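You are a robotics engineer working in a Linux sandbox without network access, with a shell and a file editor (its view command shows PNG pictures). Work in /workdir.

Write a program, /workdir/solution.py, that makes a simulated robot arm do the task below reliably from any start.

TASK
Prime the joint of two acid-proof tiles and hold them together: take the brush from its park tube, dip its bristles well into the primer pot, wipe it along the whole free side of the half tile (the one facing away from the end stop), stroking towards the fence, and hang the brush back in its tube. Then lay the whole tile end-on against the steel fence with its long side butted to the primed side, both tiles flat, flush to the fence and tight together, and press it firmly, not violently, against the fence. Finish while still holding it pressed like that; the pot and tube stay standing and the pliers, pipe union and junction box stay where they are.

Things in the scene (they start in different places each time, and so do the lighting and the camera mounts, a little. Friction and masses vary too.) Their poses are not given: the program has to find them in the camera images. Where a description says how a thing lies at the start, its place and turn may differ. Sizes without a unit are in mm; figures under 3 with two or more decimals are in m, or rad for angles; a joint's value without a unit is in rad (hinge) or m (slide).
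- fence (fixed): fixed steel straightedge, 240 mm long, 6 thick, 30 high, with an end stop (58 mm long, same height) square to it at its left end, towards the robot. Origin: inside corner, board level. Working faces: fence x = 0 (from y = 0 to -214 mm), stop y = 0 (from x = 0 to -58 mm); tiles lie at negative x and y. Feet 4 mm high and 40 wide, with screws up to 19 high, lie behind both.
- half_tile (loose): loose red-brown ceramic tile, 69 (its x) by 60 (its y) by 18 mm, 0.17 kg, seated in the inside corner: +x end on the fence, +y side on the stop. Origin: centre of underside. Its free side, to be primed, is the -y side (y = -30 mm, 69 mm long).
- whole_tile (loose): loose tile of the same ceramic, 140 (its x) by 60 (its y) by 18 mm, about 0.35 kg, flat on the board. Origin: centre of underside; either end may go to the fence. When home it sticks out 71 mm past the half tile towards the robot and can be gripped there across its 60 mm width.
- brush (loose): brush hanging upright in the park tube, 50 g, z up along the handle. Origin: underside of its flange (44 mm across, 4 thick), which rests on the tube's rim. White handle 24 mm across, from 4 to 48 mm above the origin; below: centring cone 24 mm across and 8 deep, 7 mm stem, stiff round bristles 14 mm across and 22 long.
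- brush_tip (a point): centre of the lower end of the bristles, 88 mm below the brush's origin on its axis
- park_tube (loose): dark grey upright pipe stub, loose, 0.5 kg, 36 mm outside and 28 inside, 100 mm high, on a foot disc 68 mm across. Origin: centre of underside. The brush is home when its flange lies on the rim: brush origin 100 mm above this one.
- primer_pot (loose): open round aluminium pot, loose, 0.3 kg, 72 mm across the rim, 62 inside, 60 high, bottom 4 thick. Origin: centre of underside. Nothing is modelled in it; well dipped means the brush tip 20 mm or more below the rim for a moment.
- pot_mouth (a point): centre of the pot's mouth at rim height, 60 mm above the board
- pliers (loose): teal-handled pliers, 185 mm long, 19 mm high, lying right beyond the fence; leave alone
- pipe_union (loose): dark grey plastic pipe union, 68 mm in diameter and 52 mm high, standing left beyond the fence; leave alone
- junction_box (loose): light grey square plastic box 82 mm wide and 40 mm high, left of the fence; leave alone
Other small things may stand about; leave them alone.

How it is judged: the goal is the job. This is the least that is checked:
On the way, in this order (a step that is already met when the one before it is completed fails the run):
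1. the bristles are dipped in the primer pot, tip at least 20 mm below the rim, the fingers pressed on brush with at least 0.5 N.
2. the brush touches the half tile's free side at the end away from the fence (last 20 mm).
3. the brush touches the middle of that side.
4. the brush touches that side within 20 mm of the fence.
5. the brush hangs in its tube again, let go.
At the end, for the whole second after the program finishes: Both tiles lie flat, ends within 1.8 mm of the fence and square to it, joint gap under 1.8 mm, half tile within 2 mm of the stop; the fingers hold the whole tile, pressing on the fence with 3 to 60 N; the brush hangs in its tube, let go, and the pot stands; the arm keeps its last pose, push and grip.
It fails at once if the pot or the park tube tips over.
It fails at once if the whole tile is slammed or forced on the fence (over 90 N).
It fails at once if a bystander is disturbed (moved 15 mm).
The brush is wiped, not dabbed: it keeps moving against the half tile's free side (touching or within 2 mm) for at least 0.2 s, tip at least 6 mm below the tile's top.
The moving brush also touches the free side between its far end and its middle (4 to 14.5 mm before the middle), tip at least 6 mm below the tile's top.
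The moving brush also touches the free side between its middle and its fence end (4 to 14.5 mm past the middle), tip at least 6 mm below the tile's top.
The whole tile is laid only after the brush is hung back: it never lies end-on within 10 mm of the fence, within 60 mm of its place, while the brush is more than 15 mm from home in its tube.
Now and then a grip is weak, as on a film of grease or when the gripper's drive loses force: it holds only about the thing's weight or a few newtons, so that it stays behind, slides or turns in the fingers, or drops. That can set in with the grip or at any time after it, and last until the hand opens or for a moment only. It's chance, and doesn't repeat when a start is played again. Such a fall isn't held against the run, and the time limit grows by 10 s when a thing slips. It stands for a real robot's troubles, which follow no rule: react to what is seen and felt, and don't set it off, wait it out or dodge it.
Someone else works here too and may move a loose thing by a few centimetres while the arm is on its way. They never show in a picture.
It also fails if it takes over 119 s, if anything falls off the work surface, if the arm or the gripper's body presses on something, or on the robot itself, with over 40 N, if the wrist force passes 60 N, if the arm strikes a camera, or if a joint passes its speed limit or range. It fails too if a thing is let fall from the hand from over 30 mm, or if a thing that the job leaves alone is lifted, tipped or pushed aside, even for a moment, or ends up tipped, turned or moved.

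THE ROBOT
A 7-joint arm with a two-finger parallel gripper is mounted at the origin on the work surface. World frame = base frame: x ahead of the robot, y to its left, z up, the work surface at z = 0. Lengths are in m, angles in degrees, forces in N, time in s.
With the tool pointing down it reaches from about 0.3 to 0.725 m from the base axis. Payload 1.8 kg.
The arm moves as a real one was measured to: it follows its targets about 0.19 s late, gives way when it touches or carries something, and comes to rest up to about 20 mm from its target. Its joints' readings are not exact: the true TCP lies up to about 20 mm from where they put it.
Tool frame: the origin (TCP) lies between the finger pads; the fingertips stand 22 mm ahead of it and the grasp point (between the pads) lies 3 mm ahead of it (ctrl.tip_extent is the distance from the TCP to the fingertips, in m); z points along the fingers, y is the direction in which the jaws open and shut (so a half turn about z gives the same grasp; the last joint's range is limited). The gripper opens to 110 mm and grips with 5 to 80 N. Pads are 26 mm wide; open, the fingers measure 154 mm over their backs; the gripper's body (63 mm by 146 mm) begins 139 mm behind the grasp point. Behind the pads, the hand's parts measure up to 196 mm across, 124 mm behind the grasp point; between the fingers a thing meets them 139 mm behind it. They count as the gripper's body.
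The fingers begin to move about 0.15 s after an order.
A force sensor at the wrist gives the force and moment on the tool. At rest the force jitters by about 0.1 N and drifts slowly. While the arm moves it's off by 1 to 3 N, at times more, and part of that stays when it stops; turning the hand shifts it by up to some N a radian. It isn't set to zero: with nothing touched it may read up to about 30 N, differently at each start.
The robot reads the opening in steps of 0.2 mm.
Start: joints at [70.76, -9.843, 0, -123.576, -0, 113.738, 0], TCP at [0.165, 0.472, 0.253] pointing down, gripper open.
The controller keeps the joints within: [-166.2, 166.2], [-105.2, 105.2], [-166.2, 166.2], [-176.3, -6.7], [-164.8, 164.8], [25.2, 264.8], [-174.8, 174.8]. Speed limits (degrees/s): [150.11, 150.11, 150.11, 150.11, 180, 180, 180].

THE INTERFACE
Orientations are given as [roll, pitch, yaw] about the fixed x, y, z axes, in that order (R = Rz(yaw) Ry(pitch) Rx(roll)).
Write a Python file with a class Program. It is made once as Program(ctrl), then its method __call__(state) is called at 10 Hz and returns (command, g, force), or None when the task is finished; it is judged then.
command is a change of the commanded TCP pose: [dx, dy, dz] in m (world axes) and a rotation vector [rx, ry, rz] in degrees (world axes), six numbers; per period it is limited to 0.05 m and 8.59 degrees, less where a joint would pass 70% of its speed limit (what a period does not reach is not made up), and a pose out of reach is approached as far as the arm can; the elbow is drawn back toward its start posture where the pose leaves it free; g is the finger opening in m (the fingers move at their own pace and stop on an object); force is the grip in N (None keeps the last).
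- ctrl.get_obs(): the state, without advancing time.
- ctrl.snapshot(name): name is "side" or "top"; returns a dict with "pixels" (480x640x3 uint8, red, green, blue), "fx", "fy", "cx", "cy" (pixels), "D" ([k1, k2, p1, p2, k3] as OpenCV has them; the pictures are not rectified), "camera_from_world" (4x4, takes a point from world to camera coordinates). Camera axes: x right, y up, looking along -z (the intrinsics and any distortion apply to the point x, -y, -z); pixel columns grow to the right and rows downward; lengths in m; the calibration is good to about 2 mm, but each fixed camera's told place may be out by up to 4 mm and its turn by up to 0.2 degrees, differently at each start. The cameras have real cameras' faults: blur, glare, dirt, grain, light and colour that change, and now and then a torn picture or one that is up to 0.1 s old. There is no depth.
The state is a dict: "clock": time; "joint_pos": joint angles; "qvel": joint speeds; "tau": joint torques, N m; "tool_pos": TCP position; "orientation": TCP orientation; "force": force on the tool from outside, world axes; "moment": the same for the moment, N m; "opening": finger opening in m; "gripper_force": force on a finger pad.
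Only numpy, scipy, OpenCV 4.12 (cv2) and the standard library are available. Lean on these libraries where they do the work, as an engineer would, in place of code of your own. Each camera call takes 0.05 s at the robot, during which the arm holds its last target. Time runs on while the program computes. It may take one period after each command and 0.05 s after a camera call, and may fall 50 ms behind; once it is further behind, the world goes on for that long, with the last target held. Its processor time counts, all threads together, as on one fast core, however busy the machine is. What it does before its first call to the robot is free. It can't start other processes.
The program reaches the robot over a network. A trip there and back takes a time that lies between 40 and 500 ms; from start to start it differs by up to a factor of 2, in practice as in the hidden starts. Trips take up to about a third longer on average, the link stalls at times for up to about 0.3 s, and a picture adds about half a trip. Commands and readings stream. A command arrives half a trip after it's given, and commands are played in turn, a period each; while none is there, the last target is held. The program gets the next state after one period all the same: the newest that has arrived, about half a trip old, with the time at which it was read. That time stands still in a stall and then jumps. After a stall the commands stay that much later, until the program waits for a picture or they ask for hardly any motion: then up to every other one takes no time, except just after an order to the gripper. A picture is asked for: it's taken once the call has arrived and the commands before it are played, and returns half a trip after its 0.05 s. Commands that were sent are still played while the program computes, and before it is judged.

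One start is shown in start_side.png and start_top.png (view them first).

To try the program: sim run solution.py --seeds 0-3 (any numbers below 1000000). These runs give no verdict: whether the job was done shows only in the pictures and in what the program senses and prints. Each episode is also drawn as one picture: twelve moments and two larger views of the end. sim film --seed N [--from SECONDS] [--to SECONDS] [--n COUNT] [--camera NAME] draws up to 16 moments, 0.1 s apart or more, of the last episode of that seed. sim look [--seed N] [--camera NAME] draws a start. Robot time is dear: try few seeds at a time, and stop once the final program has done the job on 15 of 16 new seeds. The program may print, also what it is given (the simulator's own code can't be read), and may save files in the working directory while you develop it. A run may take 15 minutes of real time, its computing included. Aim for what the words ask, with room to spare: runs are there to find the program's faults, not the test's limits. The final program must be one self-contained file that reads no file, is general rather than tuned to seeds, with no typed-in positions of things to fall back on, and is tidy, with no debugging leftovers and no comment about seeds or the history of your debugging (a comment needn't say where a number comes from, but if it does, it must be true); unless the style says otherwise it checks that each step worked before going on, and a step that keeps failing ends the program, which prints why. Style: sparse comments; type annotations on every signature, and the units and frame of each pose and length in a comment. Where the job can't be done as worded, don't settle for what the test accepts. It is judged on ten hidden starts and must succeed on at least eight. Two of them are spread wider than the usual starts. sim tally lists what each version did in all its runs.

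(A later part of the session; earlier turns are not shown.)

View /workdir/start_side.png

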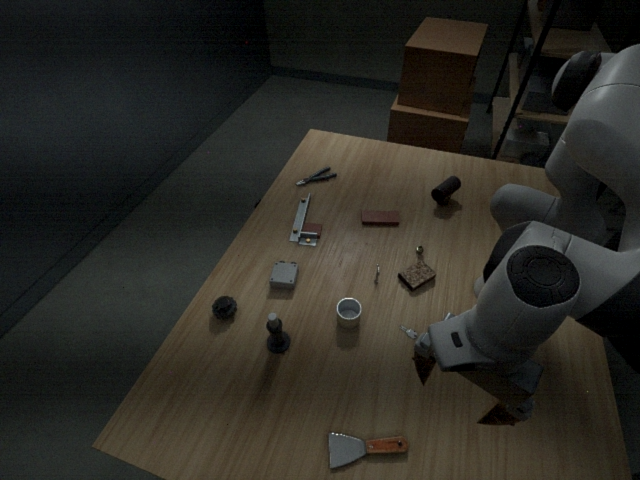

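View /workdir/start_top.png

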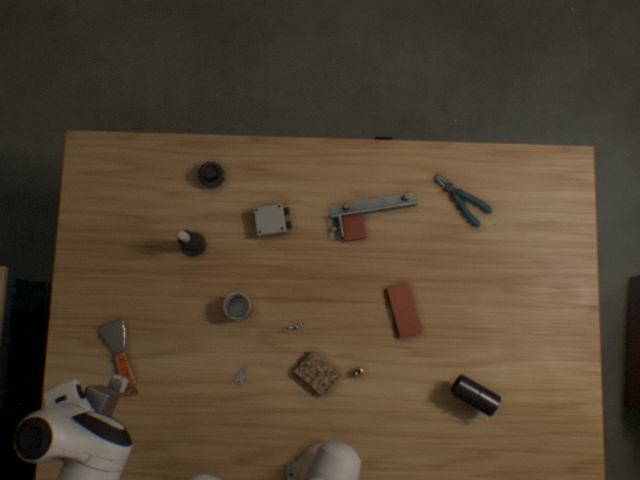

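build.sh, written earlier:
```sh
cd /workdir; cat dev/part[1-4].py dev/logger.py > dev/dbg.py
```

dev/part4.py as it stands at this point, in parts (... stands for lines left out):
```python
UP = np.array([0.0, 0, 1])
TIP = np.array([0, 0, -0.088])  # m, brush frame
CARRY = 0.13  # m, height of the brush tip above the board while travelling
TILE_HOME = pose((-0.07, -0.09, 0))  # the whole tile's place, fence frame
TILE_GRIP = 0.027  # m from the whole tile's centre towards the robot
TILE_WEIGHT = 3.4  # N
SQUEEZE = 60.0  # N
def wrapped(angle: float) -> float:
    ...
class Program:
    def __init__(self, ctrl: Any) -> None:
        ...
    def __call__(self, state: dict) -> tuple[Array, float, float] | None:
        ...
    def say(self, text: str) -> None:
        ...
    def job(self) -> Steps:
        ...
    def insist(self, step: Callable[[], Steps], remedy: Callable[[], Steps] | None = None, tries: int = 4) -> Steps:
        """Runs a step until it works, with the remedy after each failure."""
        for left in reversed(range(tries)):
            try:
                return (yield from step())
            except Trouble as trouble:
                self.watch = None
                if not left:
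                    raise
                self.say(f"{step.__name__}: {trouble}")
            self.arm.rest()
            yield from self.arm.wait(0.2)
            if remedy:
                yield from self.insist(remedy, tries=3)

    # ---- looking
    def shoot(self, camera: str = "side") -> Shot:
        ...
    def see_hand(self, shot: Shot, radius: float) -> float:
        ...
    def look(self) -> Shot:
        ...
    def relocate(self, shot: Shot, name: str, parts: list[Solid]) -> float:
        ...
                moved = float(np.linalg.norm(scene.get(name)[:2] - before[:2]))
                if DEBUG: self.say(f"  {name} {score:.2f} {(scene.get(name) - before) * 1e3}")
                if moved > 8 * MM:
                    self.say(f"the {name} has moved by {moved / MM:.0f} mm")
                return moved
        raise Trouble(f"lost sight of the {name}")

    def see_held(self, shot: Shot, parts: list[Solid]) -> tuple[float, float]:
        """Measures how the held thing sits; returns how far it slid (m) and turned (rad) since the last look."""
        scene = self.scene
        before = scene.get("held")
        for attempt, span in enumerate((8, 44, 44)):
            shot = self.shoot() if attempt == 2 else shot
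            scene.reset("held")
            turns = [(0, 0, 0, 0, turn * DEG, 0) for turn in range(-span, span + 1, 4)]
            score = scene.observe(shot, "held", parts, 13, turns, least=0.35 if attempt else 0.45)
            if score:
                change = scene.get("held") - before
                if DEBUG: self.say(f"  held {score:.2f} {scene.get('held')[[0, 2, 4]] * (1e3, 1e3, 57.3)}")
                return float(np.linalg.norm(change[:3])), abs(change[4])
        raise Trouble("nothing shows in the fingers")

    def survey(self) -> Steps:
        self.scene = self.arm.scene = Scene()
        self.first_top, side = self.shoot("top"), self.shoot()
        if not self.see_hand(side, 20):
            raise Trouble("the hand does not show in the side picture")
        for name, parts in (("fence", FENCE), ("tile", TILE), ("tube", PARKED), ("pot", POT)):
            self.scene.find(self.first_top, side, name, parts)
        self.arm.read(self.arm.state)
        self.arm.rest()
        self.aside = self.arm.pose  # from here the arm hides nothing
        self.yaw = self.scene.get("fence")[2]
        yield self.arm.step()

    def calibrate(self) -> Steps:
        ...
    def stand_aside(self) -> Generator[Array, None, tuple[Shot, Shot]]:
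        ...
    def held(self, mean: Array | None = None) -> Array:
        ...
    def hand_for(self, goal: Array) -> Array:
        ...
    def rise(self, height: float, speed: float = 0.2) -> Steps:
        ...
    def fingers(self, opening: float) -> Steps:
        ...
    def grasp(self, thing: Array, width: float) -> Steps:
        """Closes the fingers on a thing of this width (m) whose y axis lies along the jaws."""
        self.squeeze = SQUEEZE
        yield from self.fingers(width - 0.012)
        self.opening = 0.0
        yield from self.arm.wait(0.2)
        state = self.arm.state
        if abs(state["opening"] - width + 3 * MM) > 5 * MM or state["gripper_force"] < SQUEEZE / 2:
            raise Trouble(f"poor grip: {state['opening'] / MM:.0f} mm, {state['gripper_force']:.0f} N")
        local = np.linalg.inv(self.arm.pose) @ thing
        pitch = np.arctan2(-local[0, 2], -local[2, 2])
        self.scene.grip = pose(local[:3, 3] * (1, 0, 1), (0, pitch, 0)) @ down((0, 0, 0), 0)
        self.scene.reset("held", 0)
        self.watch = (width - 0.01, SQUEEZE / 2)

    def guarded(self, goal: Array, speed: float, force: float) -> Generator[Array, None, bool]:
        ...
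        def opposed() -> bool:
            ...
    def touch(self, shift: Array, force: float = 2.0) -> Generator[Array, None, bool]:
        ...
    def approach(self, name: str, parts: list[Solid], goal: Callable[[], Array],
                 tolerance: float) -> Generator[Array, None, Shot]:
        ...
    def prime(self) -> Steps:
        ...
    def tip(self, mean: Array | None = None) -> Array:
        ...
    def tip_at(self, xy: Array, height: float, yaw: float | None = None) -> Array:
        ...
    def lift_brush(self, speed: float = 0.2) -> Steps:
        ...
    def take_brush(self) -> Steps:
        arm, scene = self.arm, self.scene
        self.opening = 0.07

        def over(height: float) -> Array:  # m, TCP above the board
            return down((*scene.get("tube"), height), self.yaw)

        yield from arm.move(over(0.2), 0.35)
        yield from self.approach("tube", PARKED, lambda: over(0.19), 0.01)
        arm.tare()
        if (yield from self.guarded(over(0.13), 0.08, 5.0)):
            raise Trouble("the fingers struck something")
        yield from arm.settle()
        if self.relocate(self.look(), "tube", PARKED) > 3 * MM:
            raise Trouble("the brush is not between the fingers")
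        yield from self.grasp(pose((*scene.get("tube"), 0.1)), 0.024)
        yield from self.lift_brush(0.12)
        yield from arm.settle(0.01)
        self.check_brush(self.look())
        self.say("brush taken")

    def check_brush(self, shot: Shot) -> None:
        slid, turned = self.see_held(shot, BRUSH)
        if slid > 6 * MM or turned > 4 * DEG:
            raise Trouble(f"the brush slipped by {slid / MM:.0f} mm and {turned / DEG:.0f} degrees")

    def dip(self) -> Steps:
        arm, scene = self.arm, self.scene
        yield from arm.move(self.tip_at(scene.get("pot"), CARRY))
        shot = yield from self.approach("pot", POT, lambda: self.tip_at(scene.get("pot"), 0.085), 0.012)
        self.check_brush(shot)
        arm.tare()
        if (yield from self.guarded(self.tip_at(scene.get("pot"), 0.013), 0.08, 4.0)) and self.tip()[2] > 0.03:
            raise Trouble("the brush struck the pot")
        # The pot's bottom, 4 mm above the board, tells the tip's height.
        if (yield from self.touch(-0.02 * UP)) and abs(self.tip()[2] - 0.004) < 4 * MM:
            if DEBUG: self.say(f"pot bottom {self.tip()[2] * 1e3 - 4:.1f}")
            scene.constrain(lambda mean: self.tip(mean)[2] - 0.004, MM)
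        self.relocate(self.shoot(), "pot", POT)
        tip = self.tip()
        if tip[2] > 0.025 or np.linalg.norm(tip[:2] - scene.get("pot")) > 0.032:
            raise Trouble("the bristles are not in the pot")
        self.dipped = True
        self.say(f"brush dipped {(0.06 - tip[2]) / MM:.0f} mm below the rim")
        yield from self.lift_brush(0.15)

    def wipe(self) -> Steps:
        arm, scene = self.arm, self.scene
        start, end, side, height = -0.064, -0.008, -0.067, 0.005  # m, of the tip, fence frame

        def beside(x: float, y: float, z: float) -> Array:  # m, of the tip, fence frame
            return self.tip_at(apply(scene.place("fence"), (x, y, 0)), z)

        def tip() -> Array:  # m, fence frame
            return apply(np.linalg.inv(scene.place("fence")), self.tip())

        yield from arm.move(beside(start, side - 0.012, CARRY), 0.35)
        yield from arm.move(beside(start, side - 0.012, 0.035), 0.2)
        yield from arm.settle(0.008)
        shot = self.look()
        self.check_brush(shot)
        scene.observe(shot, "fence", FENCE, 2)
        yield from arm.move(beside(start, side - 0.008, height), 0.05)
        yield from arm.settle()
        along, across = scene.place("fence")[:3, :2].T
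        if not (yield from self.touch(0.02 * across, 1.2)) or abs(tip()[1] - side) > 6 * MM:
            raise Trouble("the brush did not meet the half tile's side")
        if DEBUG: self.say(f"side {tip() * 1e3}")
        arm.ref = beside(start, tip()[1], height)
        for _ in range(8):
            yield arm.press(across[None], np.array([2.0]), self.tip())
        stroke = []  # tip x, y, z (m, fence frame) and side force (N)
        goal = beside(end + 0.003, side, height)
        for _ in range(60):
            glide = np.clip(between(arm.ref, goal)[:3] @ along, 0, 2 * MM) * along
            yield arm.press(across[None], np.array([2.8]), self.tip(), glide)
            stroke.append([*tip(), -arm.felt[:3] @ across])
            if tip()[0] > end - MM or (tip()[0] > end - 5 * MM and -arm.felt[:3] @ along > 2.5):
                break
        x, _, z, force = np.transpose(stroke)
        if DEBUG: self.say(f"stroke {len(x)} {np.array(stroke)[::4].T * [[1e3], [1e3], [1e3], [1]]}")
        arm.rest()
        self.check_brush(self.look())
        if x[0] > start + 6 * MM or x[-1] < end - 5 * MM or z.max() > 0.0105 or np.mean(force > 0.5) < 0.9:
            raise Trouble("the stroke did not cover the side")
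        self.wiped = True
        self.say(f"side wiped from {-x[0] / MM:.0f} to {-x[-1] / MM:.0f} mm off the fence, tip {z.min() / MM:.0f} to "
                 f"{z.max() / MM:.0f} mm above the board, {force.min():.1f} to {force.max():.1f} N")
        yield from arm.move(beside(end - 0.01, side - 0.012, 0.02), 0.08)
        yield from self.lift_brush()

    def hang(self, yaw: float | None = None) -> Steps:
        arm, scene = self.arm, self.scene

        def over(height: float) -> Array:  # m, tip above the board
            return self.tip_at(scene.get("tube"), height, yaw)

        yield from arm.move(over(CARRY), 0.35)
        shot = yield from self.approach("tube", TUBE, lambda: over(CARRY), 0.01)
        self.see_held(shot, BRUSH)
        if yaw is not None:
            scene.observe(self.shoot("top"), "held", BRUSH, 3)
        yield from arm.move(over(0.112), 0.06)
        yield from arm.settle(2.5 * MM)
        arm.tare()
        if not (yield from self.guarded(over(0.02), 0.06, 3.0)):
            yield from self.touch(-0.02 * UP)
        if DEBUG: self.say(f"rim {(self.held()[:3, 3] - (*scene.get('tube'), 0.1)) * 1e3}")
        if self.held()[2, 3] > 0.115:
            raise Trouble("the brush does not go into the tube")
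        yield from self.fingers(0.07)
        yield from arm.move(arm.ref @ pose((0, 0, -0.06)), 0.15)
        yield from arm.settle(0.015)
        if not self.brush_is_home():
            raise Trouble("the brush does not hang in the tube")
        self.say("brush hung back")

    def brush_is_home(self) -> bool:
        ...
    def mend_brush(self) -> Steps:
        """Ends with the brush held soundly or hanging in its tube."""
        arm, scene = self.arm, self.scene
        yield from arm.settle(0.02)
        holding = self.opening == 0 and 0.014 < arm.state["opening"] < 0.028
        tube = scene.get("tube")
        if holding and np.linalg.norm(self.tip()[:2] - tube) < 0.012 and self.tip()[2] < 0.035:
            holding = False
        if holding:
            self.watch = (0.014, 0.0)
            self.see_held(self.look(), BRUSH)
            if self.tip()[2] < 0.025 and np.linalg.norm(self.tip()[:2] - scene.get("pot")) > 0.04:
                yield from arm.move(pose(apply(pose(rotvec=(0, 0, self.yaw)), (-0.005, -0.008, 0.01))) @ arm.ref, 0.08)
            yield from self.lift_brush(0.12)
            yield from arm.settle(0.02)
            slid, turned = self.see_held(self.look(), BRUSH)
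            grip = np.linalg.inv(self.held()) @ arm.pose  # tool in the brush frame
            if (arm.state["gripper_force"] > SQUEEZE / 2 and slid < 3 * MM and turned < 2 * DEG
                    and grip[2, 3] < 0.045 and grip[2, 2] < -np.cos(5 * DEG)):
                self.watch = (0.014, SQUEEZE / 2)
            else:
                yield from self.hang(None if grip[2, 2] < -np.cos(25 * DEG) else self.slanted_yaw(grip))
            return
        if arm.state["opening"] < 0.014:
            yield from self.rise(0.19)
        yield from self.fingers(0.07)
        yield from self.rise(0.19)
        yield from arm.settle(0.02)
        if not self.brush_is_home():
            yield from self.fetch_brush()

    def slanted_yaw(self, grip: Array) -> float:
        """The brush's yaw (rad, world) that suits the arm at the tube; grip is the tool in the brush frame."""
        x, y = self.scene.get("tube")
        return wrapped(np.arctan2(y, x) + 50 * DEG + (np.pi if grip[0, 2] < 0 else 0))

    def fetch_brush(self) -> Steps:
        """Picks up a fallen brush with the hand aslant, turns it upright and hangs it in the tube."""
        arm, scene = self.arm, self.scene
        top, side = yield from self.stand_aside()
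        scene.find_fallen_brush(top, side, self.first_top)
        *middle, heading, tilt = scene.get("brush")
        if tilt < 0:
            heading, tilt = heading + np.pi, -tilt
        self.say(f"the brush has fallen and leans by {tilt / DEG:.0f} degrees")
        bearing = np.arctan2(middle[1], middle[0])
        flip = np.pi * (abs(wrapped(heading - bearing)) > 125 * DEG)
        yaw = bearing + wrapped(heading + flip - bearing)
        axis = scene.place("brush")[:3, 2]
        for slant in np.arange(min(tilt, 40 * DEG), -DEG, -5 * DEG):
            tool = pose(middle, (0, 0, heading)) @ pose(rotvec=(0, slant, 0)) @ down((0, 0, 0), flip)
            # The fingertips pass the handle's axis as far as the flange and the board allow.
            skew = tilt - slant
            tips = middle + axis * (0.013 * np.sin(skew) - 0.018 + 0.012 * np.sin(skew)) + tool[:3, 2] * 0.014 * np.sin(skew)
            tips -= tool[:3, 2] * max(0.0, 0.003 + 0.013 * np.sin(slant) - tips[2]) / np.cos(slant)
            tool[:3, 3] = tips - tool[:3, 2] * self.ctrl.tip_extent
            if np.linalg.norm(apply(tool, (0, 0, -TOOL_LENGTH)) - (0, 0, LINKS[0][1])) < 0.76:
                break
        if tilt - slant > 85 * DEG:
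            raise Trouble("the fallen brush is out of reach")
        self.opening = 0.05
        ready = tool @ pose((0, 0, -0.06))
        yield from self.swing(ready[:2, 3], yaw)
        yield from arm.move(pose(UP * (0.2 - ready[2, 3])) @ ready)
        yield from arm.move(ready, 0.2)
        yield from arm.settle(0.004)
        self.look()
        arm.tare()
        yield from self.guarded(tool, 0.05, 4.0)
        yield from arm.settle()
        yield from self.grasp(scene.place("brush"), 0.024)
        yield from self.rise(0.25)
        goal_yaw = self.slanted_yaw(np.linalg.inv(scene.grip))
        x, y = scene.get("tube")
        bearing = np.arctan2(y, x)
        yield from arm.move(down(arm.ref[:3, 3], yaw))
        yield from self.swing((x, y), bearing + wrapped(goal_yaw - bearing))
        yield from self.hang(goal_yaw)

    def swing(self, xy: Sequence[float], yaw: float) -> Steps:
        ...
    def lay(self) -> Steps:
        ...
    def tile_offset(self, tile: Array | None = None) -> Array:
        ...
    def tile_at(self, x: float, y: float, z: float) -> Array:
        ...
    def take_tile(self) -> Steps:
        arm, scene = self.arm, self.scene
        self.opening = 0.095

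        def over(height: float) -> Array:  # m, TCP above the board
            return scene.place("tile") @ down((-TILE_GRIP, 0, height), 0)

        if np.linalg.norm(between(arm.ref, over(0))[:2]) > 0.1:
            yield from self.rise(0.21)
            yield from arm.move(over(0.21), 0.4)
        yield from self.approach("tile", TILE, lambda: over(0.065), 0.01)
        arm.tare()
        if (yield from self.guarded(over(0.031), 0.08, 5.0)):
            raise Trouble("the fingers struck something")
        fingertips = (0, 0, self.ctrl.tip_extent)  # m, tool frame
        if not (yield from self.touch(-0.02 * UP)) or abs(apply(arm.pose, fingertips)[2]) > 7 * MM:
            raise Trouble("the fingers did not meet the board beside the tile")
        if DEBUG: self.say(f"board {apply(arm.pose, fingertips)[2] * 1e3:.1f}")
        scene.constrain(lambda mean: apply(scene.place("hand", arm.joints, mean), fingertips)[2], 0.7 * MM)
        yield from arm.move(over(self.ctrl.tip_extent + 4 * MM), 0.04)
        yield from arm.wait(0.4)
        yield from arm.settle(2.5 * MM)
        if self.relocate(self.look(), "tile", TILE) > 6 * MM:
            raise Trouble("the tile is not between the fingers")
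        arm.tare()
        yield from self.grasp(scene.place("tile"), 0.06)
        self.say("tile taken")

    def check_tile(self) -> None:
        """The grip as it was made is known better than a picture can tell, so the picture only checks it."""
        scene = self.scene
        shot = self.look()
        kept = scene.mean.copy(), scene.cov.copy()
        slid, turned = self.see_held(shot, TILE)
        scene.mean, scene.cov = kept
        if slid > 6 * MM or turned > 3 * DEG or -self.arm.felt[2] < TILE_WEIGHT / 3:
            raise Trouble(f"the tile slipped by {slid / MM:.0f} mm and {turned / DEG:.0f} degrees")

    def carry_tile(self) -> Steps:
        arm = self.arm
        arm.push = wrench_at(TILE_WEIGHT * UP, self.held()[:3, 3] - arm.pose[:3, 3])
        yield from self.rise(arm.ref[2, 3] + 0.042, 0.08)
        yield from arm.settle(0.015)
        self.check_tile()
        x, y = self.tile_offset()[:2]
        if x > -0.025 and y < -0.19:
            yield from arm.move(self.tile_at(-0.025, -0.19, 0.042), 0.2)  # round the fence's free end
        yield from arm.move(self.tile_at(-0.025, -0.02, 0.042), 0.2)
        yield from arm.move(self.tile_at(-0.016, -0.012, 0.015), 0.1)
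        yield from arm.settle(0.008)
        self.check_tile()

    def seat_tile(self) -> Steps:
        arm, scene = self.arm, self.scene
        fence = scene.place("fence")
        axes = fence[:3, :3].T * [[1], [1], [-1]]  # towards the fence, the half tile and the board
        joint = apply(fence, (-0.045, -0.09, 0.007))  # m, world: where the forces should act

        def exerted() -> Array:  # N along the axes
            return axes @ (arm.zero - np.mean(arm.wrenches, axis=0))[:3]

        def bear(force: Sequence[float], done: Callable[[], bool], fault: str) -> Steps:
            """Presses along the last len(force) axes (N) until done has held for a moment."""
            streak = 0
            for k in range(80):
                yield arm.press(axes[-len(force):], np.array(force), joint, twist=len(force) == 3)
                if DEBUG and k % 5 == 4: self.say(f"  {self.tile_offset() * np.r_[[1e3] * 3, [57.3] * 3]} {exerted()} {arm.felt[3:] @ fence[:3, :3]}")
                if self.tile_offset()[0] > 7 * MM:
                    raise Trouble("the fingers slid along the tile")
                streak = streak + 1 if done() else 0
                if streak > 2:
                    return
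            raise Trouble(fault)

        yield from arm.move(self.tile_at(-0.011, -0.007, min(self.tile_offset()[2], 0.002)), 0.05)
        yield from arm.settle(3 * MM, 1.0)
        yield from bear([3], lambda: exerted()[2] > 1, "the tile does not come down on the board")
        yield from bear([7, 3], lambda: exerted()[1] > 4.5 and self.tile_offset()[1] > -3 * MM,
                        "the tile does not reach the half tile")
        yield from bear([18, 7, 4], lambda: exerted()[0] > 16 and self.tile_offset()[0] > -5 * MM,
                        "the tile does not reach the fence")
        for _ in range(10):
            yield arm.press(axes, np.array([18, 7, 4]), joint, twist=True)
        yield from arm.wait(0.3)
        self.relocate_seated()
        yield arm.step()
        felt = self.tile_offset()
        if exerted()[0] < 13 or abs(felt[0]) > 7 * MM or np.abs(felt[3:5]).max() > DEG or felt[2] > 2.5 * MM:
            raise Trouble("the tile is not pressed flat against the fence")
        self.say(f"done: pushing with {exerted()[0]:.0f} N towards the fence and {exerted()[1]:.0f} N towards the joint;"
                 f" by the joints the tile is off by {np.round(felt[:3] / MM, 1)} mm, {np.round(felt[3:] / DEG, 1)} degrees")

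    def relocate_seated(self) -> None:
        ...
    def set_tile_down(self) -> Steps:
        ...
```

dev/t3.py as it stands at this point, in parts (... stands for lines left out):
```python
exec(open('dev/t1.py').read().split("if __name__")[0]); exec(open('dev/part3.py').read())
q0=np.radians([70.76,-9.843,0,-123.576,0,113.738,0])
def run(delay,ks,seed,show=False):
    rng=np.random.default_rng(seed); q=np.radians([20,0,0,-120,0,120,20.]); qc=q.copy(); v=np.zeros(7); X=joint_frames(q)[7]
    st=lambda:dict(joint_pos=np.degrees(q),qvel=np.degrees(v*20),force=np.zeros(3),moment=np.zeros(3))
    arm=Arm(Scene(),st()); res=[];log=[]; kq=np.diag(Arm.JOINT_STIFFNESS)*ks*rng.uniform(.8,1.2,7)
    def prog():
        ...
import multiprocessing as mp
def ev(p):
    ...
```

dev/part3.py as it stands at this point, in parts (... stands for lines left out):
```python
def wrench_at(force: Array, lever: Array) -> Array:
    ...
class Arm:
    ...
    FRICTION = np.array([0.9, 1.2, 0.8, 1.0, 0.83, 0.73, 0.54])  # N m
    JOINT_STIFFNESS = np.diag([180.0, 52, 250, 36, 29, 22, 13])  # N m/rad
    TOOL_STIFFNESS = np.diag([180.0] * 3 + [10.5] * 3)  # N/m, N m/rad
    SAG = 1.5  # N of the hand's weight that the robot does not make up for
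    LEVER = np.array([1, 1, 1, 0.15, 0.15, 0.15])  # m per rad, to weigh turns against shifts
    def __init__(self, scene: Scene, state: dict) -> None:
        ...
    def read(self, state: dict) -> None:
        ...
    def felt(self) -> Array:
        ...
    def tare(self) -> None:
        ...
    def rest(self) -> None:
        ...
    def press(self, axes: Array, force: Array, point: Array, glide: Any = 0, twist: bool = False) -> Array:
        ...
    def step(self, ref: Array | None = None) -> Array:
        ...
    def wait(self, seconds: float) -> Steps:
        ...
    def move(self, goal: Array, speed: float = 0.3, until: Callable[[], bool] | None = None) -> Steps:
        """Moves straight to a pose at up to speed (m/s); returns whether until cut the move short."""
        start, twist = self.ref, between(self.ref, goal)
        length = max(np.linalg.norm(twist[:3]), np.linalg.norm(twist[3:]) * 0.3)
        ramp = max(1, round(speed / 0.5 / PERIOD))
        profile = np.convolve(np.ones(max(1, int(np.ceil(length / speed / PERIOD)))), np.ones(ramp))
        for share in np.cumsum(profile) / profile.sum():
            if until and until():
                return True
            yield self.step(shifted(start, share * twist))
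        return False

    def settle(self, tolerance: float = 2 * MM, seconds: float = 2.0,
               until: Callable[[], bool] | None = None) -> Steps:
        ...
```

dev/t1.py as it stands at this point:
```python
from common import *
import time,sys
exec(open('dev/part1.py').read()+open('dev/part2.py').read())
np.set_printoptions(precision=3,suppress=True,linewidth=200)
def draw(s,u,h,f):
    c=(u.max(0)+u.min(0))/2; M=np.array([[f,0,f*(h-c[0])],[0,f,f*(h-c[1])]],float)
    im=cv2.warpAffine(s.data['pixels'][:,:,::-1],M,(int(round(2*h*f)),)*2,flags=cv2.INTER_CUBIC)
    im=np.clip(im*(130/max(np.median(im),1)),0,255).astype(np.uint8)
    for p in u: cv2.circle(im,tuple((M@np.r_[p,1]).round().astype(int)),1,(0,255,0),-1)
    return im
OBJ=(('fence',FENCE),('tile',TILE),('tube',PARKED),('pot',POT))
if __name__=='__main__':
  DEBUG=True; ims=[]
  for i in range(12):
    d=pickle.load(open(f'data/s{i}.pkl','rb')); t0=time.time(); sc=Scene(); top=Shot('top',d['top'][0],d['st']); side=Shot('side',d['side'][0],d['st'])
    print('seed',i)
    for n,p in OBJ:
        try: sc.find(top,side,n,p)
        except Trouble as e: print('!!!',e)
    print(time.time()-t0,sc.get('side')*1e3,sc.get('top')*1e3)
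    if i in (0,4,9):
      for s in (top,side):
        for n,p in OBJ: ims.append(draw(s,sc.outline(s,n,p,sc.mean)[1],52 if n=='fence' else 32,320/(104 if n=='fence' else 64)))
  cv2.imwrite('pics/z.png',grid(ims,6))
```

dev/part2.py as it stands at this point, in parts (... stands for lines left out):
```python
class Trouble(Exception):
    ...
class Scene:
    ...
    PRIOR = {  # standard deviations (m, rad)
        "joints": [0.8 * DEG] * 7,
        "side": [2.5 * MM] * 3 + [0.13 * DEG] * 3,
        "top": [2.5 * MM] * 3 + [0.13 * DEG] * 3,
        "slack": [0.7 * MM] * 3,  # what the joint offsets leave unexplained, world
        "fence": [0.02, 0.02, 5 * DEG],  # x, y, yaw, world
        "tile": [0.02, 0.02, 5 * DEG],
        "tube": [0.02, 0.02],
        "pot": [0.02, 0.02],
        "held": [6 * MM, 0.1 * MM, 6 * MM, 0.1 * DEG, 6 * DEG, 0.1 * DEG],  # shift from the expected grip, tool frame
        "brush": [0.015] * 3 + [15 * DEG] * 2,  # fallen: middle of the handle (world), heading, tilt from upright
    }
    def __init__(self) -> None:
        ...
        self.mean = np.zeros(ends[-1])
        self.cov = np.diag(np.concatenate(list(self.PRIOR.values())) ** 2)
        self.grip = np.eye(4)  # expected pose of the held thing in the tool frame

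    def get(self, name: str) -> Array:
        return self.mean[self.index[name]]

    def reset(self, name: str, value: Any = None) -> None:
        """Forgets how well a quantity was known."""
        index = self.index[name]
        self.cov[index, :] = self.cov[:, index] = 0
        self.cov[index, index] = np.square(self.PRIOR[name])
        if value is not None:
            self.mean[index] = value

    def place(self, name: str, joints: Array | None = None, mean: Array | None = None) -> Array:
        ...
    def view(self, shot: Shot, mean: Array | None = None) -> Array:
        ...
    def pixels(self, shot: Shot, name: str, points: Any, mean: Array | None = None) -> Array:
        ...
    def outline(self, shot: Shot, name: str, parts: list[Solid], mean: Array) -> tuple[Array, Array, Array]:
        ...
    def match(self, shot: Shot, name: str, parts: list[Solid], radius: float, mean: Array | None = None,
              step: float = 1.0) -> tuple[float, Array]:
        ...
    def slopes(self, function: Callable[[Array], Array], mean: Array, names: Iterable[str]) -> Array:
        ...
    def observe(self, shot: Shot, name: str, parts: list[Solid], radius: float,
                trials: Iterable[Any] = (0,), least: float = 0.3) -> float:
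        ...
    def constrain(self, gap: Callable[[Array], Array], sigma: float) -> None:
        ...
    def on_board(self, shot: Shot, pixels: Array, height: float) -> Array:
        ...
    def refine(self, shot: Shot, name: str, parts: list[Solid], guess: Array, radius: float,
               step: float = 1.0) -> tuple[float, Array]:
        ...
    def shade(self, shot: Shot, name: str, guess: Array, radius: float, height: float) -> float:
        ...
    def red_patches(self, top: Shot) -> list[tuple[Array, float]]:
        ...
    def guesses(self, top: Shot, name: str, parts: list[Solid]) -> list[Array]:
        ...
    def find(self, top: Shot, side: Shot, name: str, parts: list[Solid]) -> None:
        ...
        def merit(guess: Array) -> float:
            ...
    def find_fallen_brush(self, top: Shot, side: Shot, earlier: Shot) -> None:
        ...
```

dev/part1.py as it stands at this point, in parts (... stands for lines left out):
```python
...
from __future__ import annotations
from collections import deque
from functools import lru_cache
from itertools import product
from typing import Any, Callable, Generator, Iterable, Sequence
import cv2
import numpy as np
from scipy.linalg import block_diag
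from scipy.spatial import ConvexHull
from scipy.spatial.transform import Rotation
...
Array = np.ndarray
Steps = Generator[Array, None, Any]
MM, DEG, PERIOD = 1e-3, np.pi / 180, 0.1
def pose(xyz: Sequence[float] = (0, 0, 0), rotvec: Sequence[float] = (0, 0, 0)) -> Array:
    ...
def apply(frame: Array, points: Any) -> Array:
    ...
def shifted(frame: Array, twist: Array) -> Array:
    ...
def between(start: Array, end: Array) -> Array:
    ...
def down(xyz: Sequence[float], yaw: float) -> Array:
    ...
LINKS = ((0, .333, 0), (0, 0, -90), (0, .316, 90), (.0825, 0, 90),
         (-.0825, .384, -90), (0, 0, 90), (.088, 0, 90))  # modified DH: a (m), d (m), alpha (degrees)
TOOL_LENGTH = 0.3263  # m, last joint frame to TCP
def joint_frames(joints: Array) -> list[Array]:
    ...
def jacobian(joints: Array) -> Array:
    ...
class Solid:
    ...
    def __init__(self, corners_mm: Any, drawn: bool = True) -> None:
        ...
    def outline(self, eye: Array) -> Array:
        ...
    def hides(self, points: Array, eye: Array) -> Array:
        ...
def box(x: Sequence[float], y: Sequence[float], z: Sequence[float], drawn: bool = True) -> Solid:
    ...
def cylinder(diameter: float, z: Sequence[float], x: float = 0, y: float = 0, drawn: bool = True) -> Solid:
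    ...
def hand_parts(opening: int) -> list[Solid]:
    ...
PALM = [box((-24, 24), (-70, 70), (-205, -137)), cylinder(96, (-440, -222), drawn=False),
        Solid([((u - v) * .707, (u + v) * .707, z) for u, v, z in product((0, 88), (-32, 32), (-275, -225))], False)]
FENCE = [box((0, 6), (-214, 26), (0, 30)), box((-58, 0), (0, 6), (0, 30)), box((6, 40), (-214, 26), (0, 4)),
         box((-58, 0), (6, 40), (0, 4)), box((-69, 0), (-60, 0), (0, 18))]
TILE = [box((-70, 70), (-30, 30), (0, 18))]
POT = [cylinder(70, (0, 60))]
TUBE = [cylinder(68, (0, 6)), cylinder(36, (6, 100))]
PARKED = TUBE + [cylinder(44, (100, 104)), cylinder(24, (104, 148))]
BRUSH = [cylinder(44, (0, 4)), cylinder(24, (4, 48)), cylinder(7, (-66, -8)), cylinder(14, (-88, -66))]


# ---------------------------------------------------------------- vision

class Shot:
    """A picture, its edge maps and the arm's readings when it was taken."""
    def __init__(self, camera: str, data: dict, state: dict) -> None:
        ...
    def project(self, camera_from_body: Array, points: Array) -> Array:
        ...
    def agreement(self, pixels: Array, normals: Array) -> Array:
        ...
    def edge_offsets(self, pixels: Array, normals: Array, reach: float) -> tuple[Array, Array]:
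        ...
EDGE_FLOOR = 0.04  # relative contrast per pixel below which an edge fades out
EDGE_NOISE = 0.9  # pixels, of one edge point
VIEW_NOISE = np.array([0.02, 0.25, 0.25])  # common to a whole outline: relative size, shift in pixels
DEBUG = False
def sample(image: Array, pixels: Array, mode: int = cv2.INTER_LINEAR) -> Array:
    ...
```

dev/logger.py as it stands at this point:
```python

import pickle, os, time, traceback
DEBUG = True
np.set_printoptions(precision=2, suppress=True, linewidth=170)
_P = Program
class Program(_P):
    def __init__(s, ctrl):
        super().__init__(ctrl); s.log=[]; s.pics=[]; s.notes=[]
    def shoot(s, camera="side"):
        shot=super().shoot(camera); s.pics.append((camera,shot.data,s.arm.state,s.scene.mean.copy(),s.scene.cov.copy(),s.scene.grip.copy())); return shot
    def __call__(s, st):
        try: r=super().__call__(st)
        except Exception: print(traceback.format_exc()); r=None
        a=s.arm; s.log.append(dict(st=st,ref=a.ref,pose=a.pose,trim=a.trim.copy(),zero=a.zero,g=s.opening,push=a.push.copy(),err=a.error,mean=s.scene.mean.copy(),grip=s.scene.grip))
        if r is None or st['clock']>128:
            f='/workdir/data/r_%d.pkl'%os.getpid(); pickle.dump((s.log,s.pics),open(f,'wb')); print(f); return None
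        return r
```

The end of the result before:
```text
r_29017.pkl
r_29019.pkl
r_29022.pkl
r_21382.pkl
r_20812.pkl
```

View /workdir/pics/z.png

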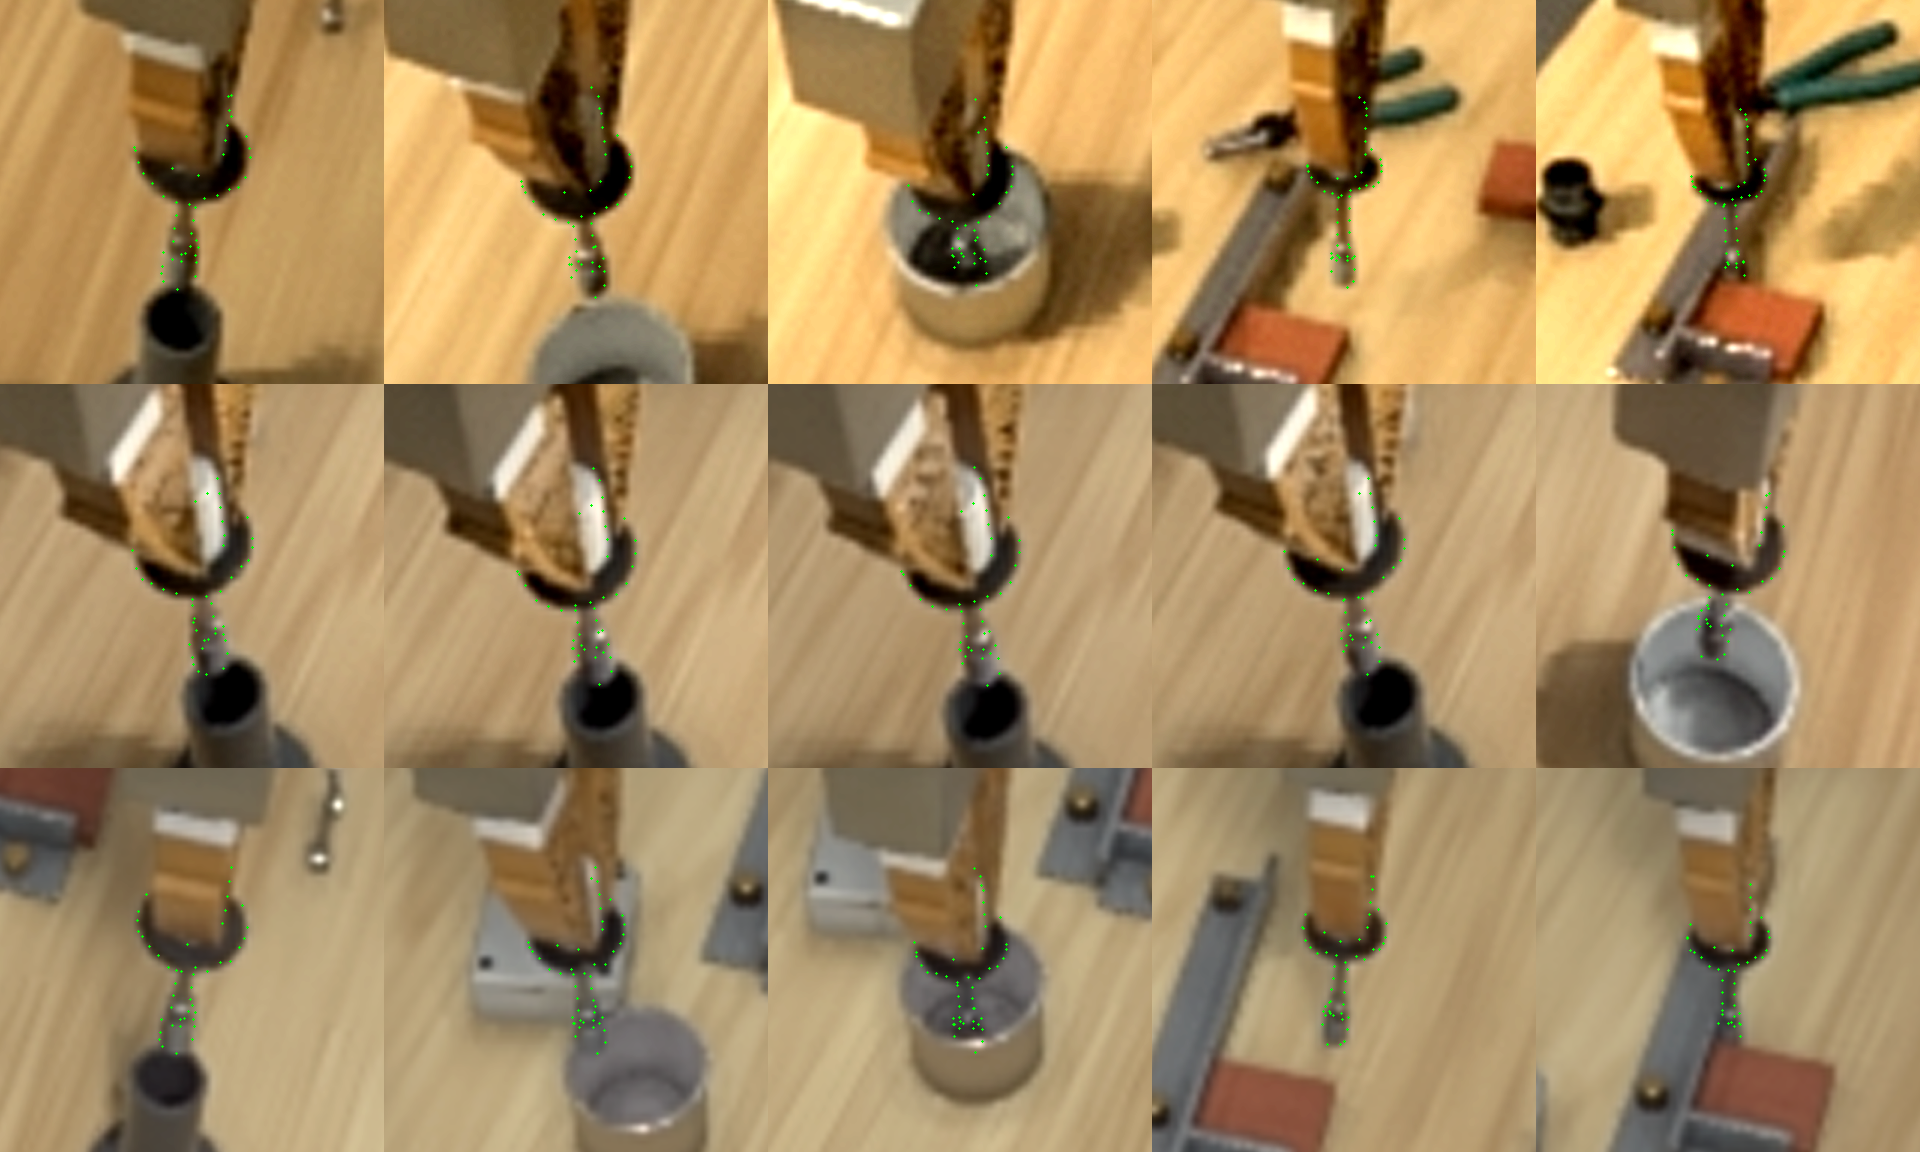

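```bash
cd /workdir; python3 - <<'E'
s=open('dev/part4.py').read()
def rep(a,b,cnt=1):
    global s
    assert a in s,a
    s=s.replace(a,b)
def cut(a,b,new):
    global s
    i=s.index(a); j=s.index(b,i); s=s[:i]+new+s[j:]
cut("    def see_held","    def survey",'''    def see_held(self, shot: Shot, parts: list[Solid], trusted: bool = True) -> tuple[float, float]:
        """How far the held thing has slid (m) and turned (rad) in the fingers.

        A trusted grip is known better than a picture can tell, and stands unless two pictures clearly differ.
        """
        scene = self.scene
        mean, cov, before = scene.mean.copy(), scene.cov.copy(), scene.get("held")
        expected = 0.0
        for attempt in range(3):
            shot = self.shoot() if attempt else shot
            scene.mean, scene.cov = mean.copy(), cov.copy()
            expected = scene.match(shot, "held", parts, 1, step=0.5)[0]
            span = 8 if expected > 0.4 else 44
            scene.reset("held")
            score = scene.observe(shot, "held", parts, 13, [(0, 0, 0, 0, turn * DEG, 0) for turn in range(-span, span + 1, 4)])
            change = scene.get("held") - before
            slid, turned = float(np.linalg.norm(change[:3])), abs(change[4])
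            if DEBUG: self.say(f"  held {expected:.2f} {score:.2f} {change[[0, 2, 4]] * (1e3, 1e3, 57.3)}")
            small = score and slid < 4 * MM and turned < 2.5 * DEG
            if small and not trusted:
                return slid, turned
            if small or expected > max(0.3, score - 0.08):
                scene.mean, scene.cov = mean, cov
                return 0.0, 0.0
            if score and attempt:
                return slid, turned
        raise Trouble("nothing shows in the fingers")

    def check_held(self, shot: Shot, parts: list[Solid]) -> None:
        slid, turned = self.see_held(shot, parts)
        if slid > 6 * MM or turned > 3.5 * DEG:
            raise Trouble(f"it slipped in the fingers by {slid / MM:.0f} mm and {turned / DEG:.0f} degrees")

''')
rep("        expected = 0.0\n","")
cut("    def check_brush","    def dip","")
rep("self.check_brush(self.look())","self.check_held(self.look(), BRUSH)")
rep("self.check_brush(shot)","self.check_held(shot, BRUSH)")
cut("        yield from arm.move(over(0.2), 0.35)","        yield from self.grasp(pose",'''        if np.linalg.norm(between(arm.ref, over(0.13)) * arm.LEVER) > 0.012:
            yield from self.rise(0.19)
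            yield from arm.move(over(0.195), 0.4)
            yield from self.approach("tube", PARKED, lambda: over(0.195), 0.01)
        arm.tare()
        if (yield from self.guarded(over(0.13), 0.1, 5.0)):
            raise Trouble("the fingers struck something")
        yield from arm.settle(2.5 * MM)
        if self.relocate(self.look(), "tube", PARKED) > 3 * MM:
            raise Trouble("the brush is not between the fingers")
''')
rep("""        self.scene.reset("held", 0)
""","""        self.scene.reset("held", 0, 0.2)
""")
rep("-0.064, -0.008, -0.067","-0.065, -0.008, -0.067")
rep("""        def tip() -> Array:  # m, fence frame
            return apply(np.linalg.inv(scene.place("fence")), self.tip())""","""        def tip(mean: Array | None = None) -> Array:  # m, fence frame
            return apply(np.linalg.inv(scene.place("fence", mean=mean)), self.tip(mean))""")
rep("""        arm.ref = beside(start, tip()[1], height)
        for _ in range(8):""","""        scene.constrain(lambda mean: tip(mean)[1] - side, 0.7 * MM)
        arm.read(arm.state)
        arm.ref = beside(start, tip()[1], height)
        for _ in range(6):""")
rep("""        arm.rest()
        self.check_held(self.look(), BRUSH)
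        if x[0] > start + 6 * MM""","""        arm.rest()
        yield from arm.move(beside(end - 0.015, side - 0.012, 0.015), 0.1)
        yield from arm.move(beside(-0.05, side - 0.012, 0.06), 0.2)
        yield from arm.settle(0.02)
        self.check_held(self.look(), BRUSH)
        if x[0] > start + 7 * MM""")
rep("""        yield from arm.move(beside(end - 0.01, side - 0.012, 0.02), 0.08)
""","")
rep("beside(start, side - 0.012, CARRY), 0.35)","beside(start, side - 0.012, CARRY), 0.4)")
rep("yield from arm.move(over(CARRY), 0.35)","yield from arm.move(over(CARRY), 0.4)")
rep("""        self.see_held(shot, BRUSH)
        if yaw is not None:
            scene.observe""","""        self.see_held(shot, BRUSH, trusted)
        if yaw is not None:
            scene.observe""")
rep("def hang(self, yaw: float | None = None)","def hang(self, trusted: bool = True, yaw: float | None = None)")
rep("""        yield from arm.move(arm.ref @ pose((0, 0, -0.06)), 0.15)
        yield from arm.settle(0.015)
""","""        if yaw is not None:
            yield from arm.move(arm.ref @ pose((0, 0, -0.06)), 0.15)
            yield from self.rise(0.22)
            yield from arm.settle(0.02)
""")
rep("yield from self.hang(goal_yaw)","yield from self.hang(False, goal_yaw)")
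cut("        if holding:\n            self.watch","    def slanted_yaw",'''        if holding:
            self.watch = (0.014, 0.0)
            self.see_held(self.look(), BRUSH, False)
            if self.tip()[2] < 0.025 and np.linalg.norm(self.tip()[:2] - scene.get("pot")) > 0.04:
                clear = apply(pose(rotvec=(0, 0, self.yaw)), (-0.008, -0.008, 0.01))  # m, world: off the half tile
                yield from arm.move(pose(clear) @ arm.ref, 0.08)
            yield from self.lift_brush(0.12)
            grip = np.linalg.inv(self.held()) @ arm.pose  # tool in the brush frame
            upright = np.arccos(np.clip(-grip[2, 2], -1, 1))
            if arm.state["gripper_force"] > SQUEEZE / 2 and grip[2, 3] < 0.042 and upright < 4 * DEG:
                self.watch = (0.014, SQUEEZE / 2)
            else:
                yield from self.hang(False, None if upright < 25 * DEG else self.slanted_yaw(grip))
            return
        if arm.state["opening"] < 0.014:
            yield from self.rise(0.19)
        yield from self.fingers(0.07)
        yield from arm.settle(0.02)
        if not self.brush_is_home():
            yield from self.fetch_brush()

''')
cut("        if (yield from self.guarded(over(0.031)","        if self.relocate(self.look(), \"tile\", TILE) > 6",'''        if (yield from self.guarded(over(self.ctrl.tip_extent + 5 * MM), 0.06, 3.0)):
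            if arm.pose[2, 3] > self.ctrl.tip_extent + 9 * MM:
                raise Trouble("the fingers struck something")
            yield from arm.move(over(arm.pose[2, 3] + 4 * MM), 0.04)
        yield from arm.settle(2.5 * MM)
''')
cut("    def check_tile","    def carry_tile",'''    def check_tile(self) -> None:
        self.check_held(self.look(), TILE)
        if -self.arm.felt[2] < TILE_WEIGHT / 3:
            raise Trouble("the tile's weight is not felt")

''')
rep("""            yield from self.rise(0.21)
            yield from arm.move(over(0.21), 0.4)
""","""            yield from self.rise(0.2, 0.25)
            yield from arm.move(over(0.2), 0.45)
            yield from arm.move(over(0.07), 0.3)
""")
rep("lambda: over(0.065), 0.01","lambda: over(0.07), 0.01")
rep("""        self.opening = 0.095

        def over""","""
        def over""")
rep("""            yield from arm.move(over(0.2), 0.45)
            yield from arm.move(over(0.07), 0.3)
""","""            yield from arm.move(over(0.2), 0.45)
            yield from arm.move(over(0.07), 0.3)
        self.opening = 0.095
""")
cut("        yield from bear([18, 7, 4]","        self.relocate_seated()",'''        yield from bear([18, 7, 4], lambda: exerted()[0] > 15 and self.tile_offset()[0] > -5 * MM,
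                        "the tile does not reach the fence")
        for k in range(25):
            yield arm.press(axes, np.array([18, 7, 4]), joint, twist=True)
            if k > 6 and np.abs(self.tile_offset()[3:5]).max() < 0.3 * DEG:
                break
        yield from arm.wait(0.3)
''')
open('dev/part4.py','w').write(s)
s=open('dev/part3.py').read()
rep("ramp = max(1, round(speed / 0.5 / PERIOD))","ramp = max(1, round(speed / 0.8 / PERIOD))")
rep("""        length = max(np.linalg.norm(twist[:3]), np.linalg.norm(twist[3:]) * 0.3)
""","""        length = max(np.linalg.norm(twist[:3]), np.linalg.norm(twist[3:]) * 0.35)
        speed = min(speed, np.sqrt(0.8 * length) + 0.01)
""")
open('dev/part3.py','w').write(s)
s=open('dev/part2.py').read()
rep("def reset(self, name: str, value: Any = None) -> None:","def reset(self, name: str, value: Any = None, share: float = 1.0) -> None:")
rep('"""Forgets how well a quantity was known."""','"""Sets a quantity\'s uncertainty to a share of what it was at the start."""')
rep("np.square(self.PRIOR[name])","np.square(self.PRIOR[name]) * share ** 2")
open('dev/part2.py','w').write(s)
s=open('dev/part1.py').read()
rep("BRUSH = [cylinder(44, (0, 4))","BRUSH = [cylinder(43, (0.5, 4))")
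open('dev/part1.py','w').write(s)
s=open('dev/logger.py').read()
rep("    def __call__(s, st):","""    def job(s):
        yield from super().job()
        if s.arm.state['clock']>106: return
        s.watch=None; a=s.arm; a.rest(); yield from a.wait(1.0)
        yield from s.fingers(0.095); top,side=yield from s.stand_aside()
        sc=s.scene; out=[]
        for t in (top,s.shoot('top')):
            home=sc.place('fence'); c=np.linalg.inv(home)
            # rectified top view of the joint, 0.5 mm per pixel
            X,Y=np.meshgrid(np.arange(.03,-.16,-.0005),np.arange(.03,-.15,-.0005),indexing='ij')
            u=sc.pixels(t,'fence',np.dstack([X,Y,X*0+.018])); out.append(sample(t.data['pixels'].astype(np.float32),u,cv2.INTER_CUBIC))
        im=np.mean(out,0); cv2.imwrite('/workdir/pics/end_%d.png'%os.getpid(),np.clip(im*140/np.median(im),0,255)[:,:,::-1])
        sc.observe(top,'fence',FENCE,2); sc.reset('tile'); r=sc.observe(top,'tile',TILE,3)
        s.say(f"AFTER {r:.2f} {s.tile_offset(sc.place('tile'))[[0,1,5]]*(1e3,1e3,57.3)}")
    def __call__(s, st):""").__class__
rep("st['clock']>128","st['clock']>117")
open('dev/logger.py','w').write(s)
E
sh dev/build.sh; sim run dev/dbg.py --seeds 8,10,11,12 > out2.txt; grep -vE "drawn|^     \[|s    \[" out2.txt | cut -c1-190
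```

```text
seed 8: ran (83.54 s, 1.15 s of it while the program computed)
  peaks (forces smoothed over 0.04 s; joint_speed as a share of its limit): {'wrist_N': 23.72, 'joint_speed': 0.47}; upsets: ['primer_pot was moved 16 mm at 9.3 s']
  printed:
    [ WARN:0@293.180] global loadsave.cpp:1063 imwrite_ Unsupported depth image for selected encoder is fallbacked to CV_8U.
      8.3 s    tube 0.67 [0.54 0.27]
     10.7 s    tube 0.66 [-0.07 -0.27]
     13.9 s    held 0.43 0.38 [-2.83 -0.99  8.18]
     13.9 s  brush taken
     17.1 s    pot 0.62 [8.21 7.19]
     17.1 s  the pot has moved by 11 mm
     17.1 s    held 0.60 0.60 [ 0.32 -1.38 -0.05]
     20.0 s  pot bottom -0.6
     20.4 s    pot 0.65 [ 0.23 -0.36]
     20.4 s  brush dipped 56 mm below the rim
     25.5 s    held 0.60 0.61 [ 1.68 -0.85 -0.37]
     29.2 s  side [-63.04 -66.05   5.44]
     33.3 s  stroke 35 [[-63.29 -63.08 -58.74 -50.48 -43.1  -35.67 -27.63 -19.57 -11.65]
     35.6 s    held 0.59 0.60 [ 0.95 -0.75 -0.14]
     35.6 s  side wiped from 63 to 7 mm off the fence, tip 5 to 6 mm above the board, 0.3 to 3.6 N
     39.3 s    tube 0.65 [-0.42  0.68]
     39.3 s    held 0.45 0.43 [-0.29 -3.15  0.73]
     45.2 s  rim [0.66 1.06 0.1 ]
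     46.6 s    tube 0.67 [ 1.06 -0.5 ]
     46.6 s  brush hung back
     52.4 s    tile 0.75 [ 0.58  0.88 -2.85]
     55.9 s    tile 0.68 [ 0.01 -0.12  3.46]
     57.0 s  tile taken
     58.5 s    held 0.65 0.65 [ 0.77 -0.92  0.36]
     63.0 s    held 0.71 0.71 [ 1.18  0.62 -1.68]
     73.8 s    seen 0.62 [0.62 1.23 0.31]
     73.9 s  done: pushing with 20 N towards the fence and 7 N towards the joint; by the joints the tile is off by [1.4 0.8 0.1] mm, [-0.1 -0.3  0.2] degrees
     82.0 s  AFTER 0.59 [-1.03 -1.49 -0.18]
    /workdir/data/r_3945.pkl
seed 10: stopped at 16.70 s: the arm or the gripper's body pressed on something with over 40 N (arm wrist2 on fence_c0) (16.7 s, 0.65 s of it while the program computed)
  peaks (forces smoothed over 0.04 s; joint_speed as a share of its limit): {'wrist_N': 14.58, 'joint_speed': 0.37}
  printed:
      8.7 s    tube 0.69 [0.39 0.2 ]
     11.3 s    tube 0.66 [ 0.47 -0.13]
     12.5 s  prime: poor grip: 23 mm, 5 N
     13.5 s    held 0.21 0.45 [-3.47 12.82 -3.05]
     14.2 s    held 0.22 0.62 [-2.61 19.28 -2.13]
seed 11: ran (96.83 s, 2.23 s of it while the program computed)
  peaks (forces smoothed over 0.04 s; joint_speed as a share of its limit): {'wrist_N': 23.3, 'joint_speed': 0.37}
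  printed:
      7.1 s    tube 0.64 [ 0.58 -0.28]
      9.6 s    tube 0.61 [ 0.71 -0.12]
     12.7 s    held 0.53 0.51 [ 0.02 -0.02 -0.01]
     12.7 s  brush taken
     16.2 s    pot 0.64 [-1.2  -2.01]
     16.2 s    held 0.57 0.58 [-0.95 -0.59  0.6 ]
     18.8 s  pot bottom -0.9
     19.2 s    pot 0.58 [0.22 0.36]
     19.2 s  brush dipped 56 mm below the rim
     23.5 s    held 0.63 0.63 [-1.01 -0.74  0.84]
     26.3 s  side [-65.12 -65.52   6.54]
     30.3 s  stroke 34 [[-64.65 -64.45 -56.59 -48.69 -40.71 -32.74 -25.32 -17.29  -9.43]
     32.3 s    held 0.62 0.59 [-0.8  -0.59  1.09]
     32.3 s  side wiped from 65 to 8 mm off the fence, tip 5 to 7 mm above the board, 0.9 to 3.2 N
     35.8 s    tube 0.67 [-0.99  1.17]
     35.8 s    held 0.58 0.55 [-0.61  0.18  0.11]
     41.2 s  rim [ 1.4   0.51 -0.37]
     42.5 s    tube 0.64 [ 1.35 -0.62]
     42.5 s  brush hung back
     47.6 s    tile 0.80 [ 1.04  0.77 -7.94]
     50.3 s    tile 0.80 [ 0.23 -0.1   0.67]
     51.4 s  tile taken
     53.2 s    held 0.71 0.73 [ 0.37 -2.01 -0.66]
     57.2 s    held 0.45 0.44 [ 0.43 -0.13 -0.26]
     69.1 s    seen 0.00 [0.   0.   0.05]
     69.4 s    seen 0.31 [13.66  1.4  -0.03]
     69.8 s    seen 0.34 [13.41  1.52 -0.15]
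     69.8 s  lay: the tile does not show in its place
     72.5 s    tile 0.45 [   3.45  -11.19 -188.51]
     72.5 s  the tile has moved by 12 mm
     74.2 s    tile 0.48 [  -5.     -5.83 -121.64]
     78.3 s    tile 0.50 [ -0.32  -2.45 -28.16]
     79.3 s  lay: poor grip: 64 mm, 53 N
     81.7 s    tile 0.50 [-0.47 -1.89 31.88]
     84.0 s    tile 0.54 [ -0.9   10.02 221.21]
     84.0 s  the tile has moved by 10 mm
     85.9 s    tile 0.48 [-0.45  0.27 15.25]
     89.0 s  lay: lost sight of the tile
     91.2 s    tile 0.45 [-0.16  0.35  4.83]
     91.9 s    tile 0.47 [ 0.45 -0.22 -3.8 ]
     95.3 s  giving up: lost sight of the tile
    /workdir/data/r_3949.pkl
seed 12: ran (86.43 s, 1.18 s of it while the program computed)
  peaks (forces smoothed over 0.04 s; joint_speed as a share of its limit): {'wrist_N': 24.29, 'joint_speed': 0.57}
  printed:
    [ WARN:0@317.311] global loadsave.cpp:1063 imwrite_ Unsupported depth image for selected encoder is fallbacked to CV_8U.
      9.6 s    tube 0.71 [-0.09  0.21]
     12.6 s    tube 0.69 [ 0.58 -0.34]
     16.3 s    held 0.58 0.60 [0.11 0.71 0.55]
     16.3 s  brush taken
     18.8 s    pot 0.65 [-0.27 -6.59]
     18.8 s    held 0.40 0.39 [ 5.33  9.46 -3.59]
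     21.9 s  pot bottom -0.3
     22.5 s    pot 0.61 [ 1.14 -0.43]
     22.5 s  brush dipped 56 mm below the rim
     26.9 s    held 0.49 0.47 [ 1.15  1.9  -0.52]
     29.8 s  side [-65.86 -68.23   4.62]
     34.0 s  stroke 35 [[-65.08 -65.07 -59.28 -48.43 -41.43 -34.55 -26.98 -20.57 -12.65]
     36.6 s    held 0.40 0.41 [-5.45 -1.84  4.16]
     36.6 s  side wiped from 65 to 8 mm off the fence, tip 5 to 7 mm above the board, 0.6 to 3.5 N
     39.8 s    tube 0.77 [-1.17  1.39]
     39.8 s    held 0.57 0.54 [ 0.26  1.65 -0.42]
     45.9 s  rim [ 1.2  -0.13  0.47]
     47.6 s    tube 0.69 [ 1.58 -0.74]
     47.6 s  brush hung back
     53.4 s    tile 0.78 [ 0.32  2.81 -9.41]
     56.7 s    tile 0.73 [ 0.6  -1.06 24.29]
     57.8 s  tile taken
     59.7 s    held 0.76 0.76 [ 0.11  0.23 -1.13]
     64.1 s    held 0.63 0.63 [-1.86  2.95  1.64]
     76.4 s    seen 0.49 [0.82 0.93 2.46]
     76.5 s  done: pushing with 18 N towards the fence and 7 N towards the joint; by the joints the tile is off by [ 5.3 -0.   0.2] mm, [-0.   0.2  1.9] degrees
     84.9 s  AFTER 0.69 [-3.93 -0.62  1.76]
    /workdir/data/r_3947.pkl
4 run
```

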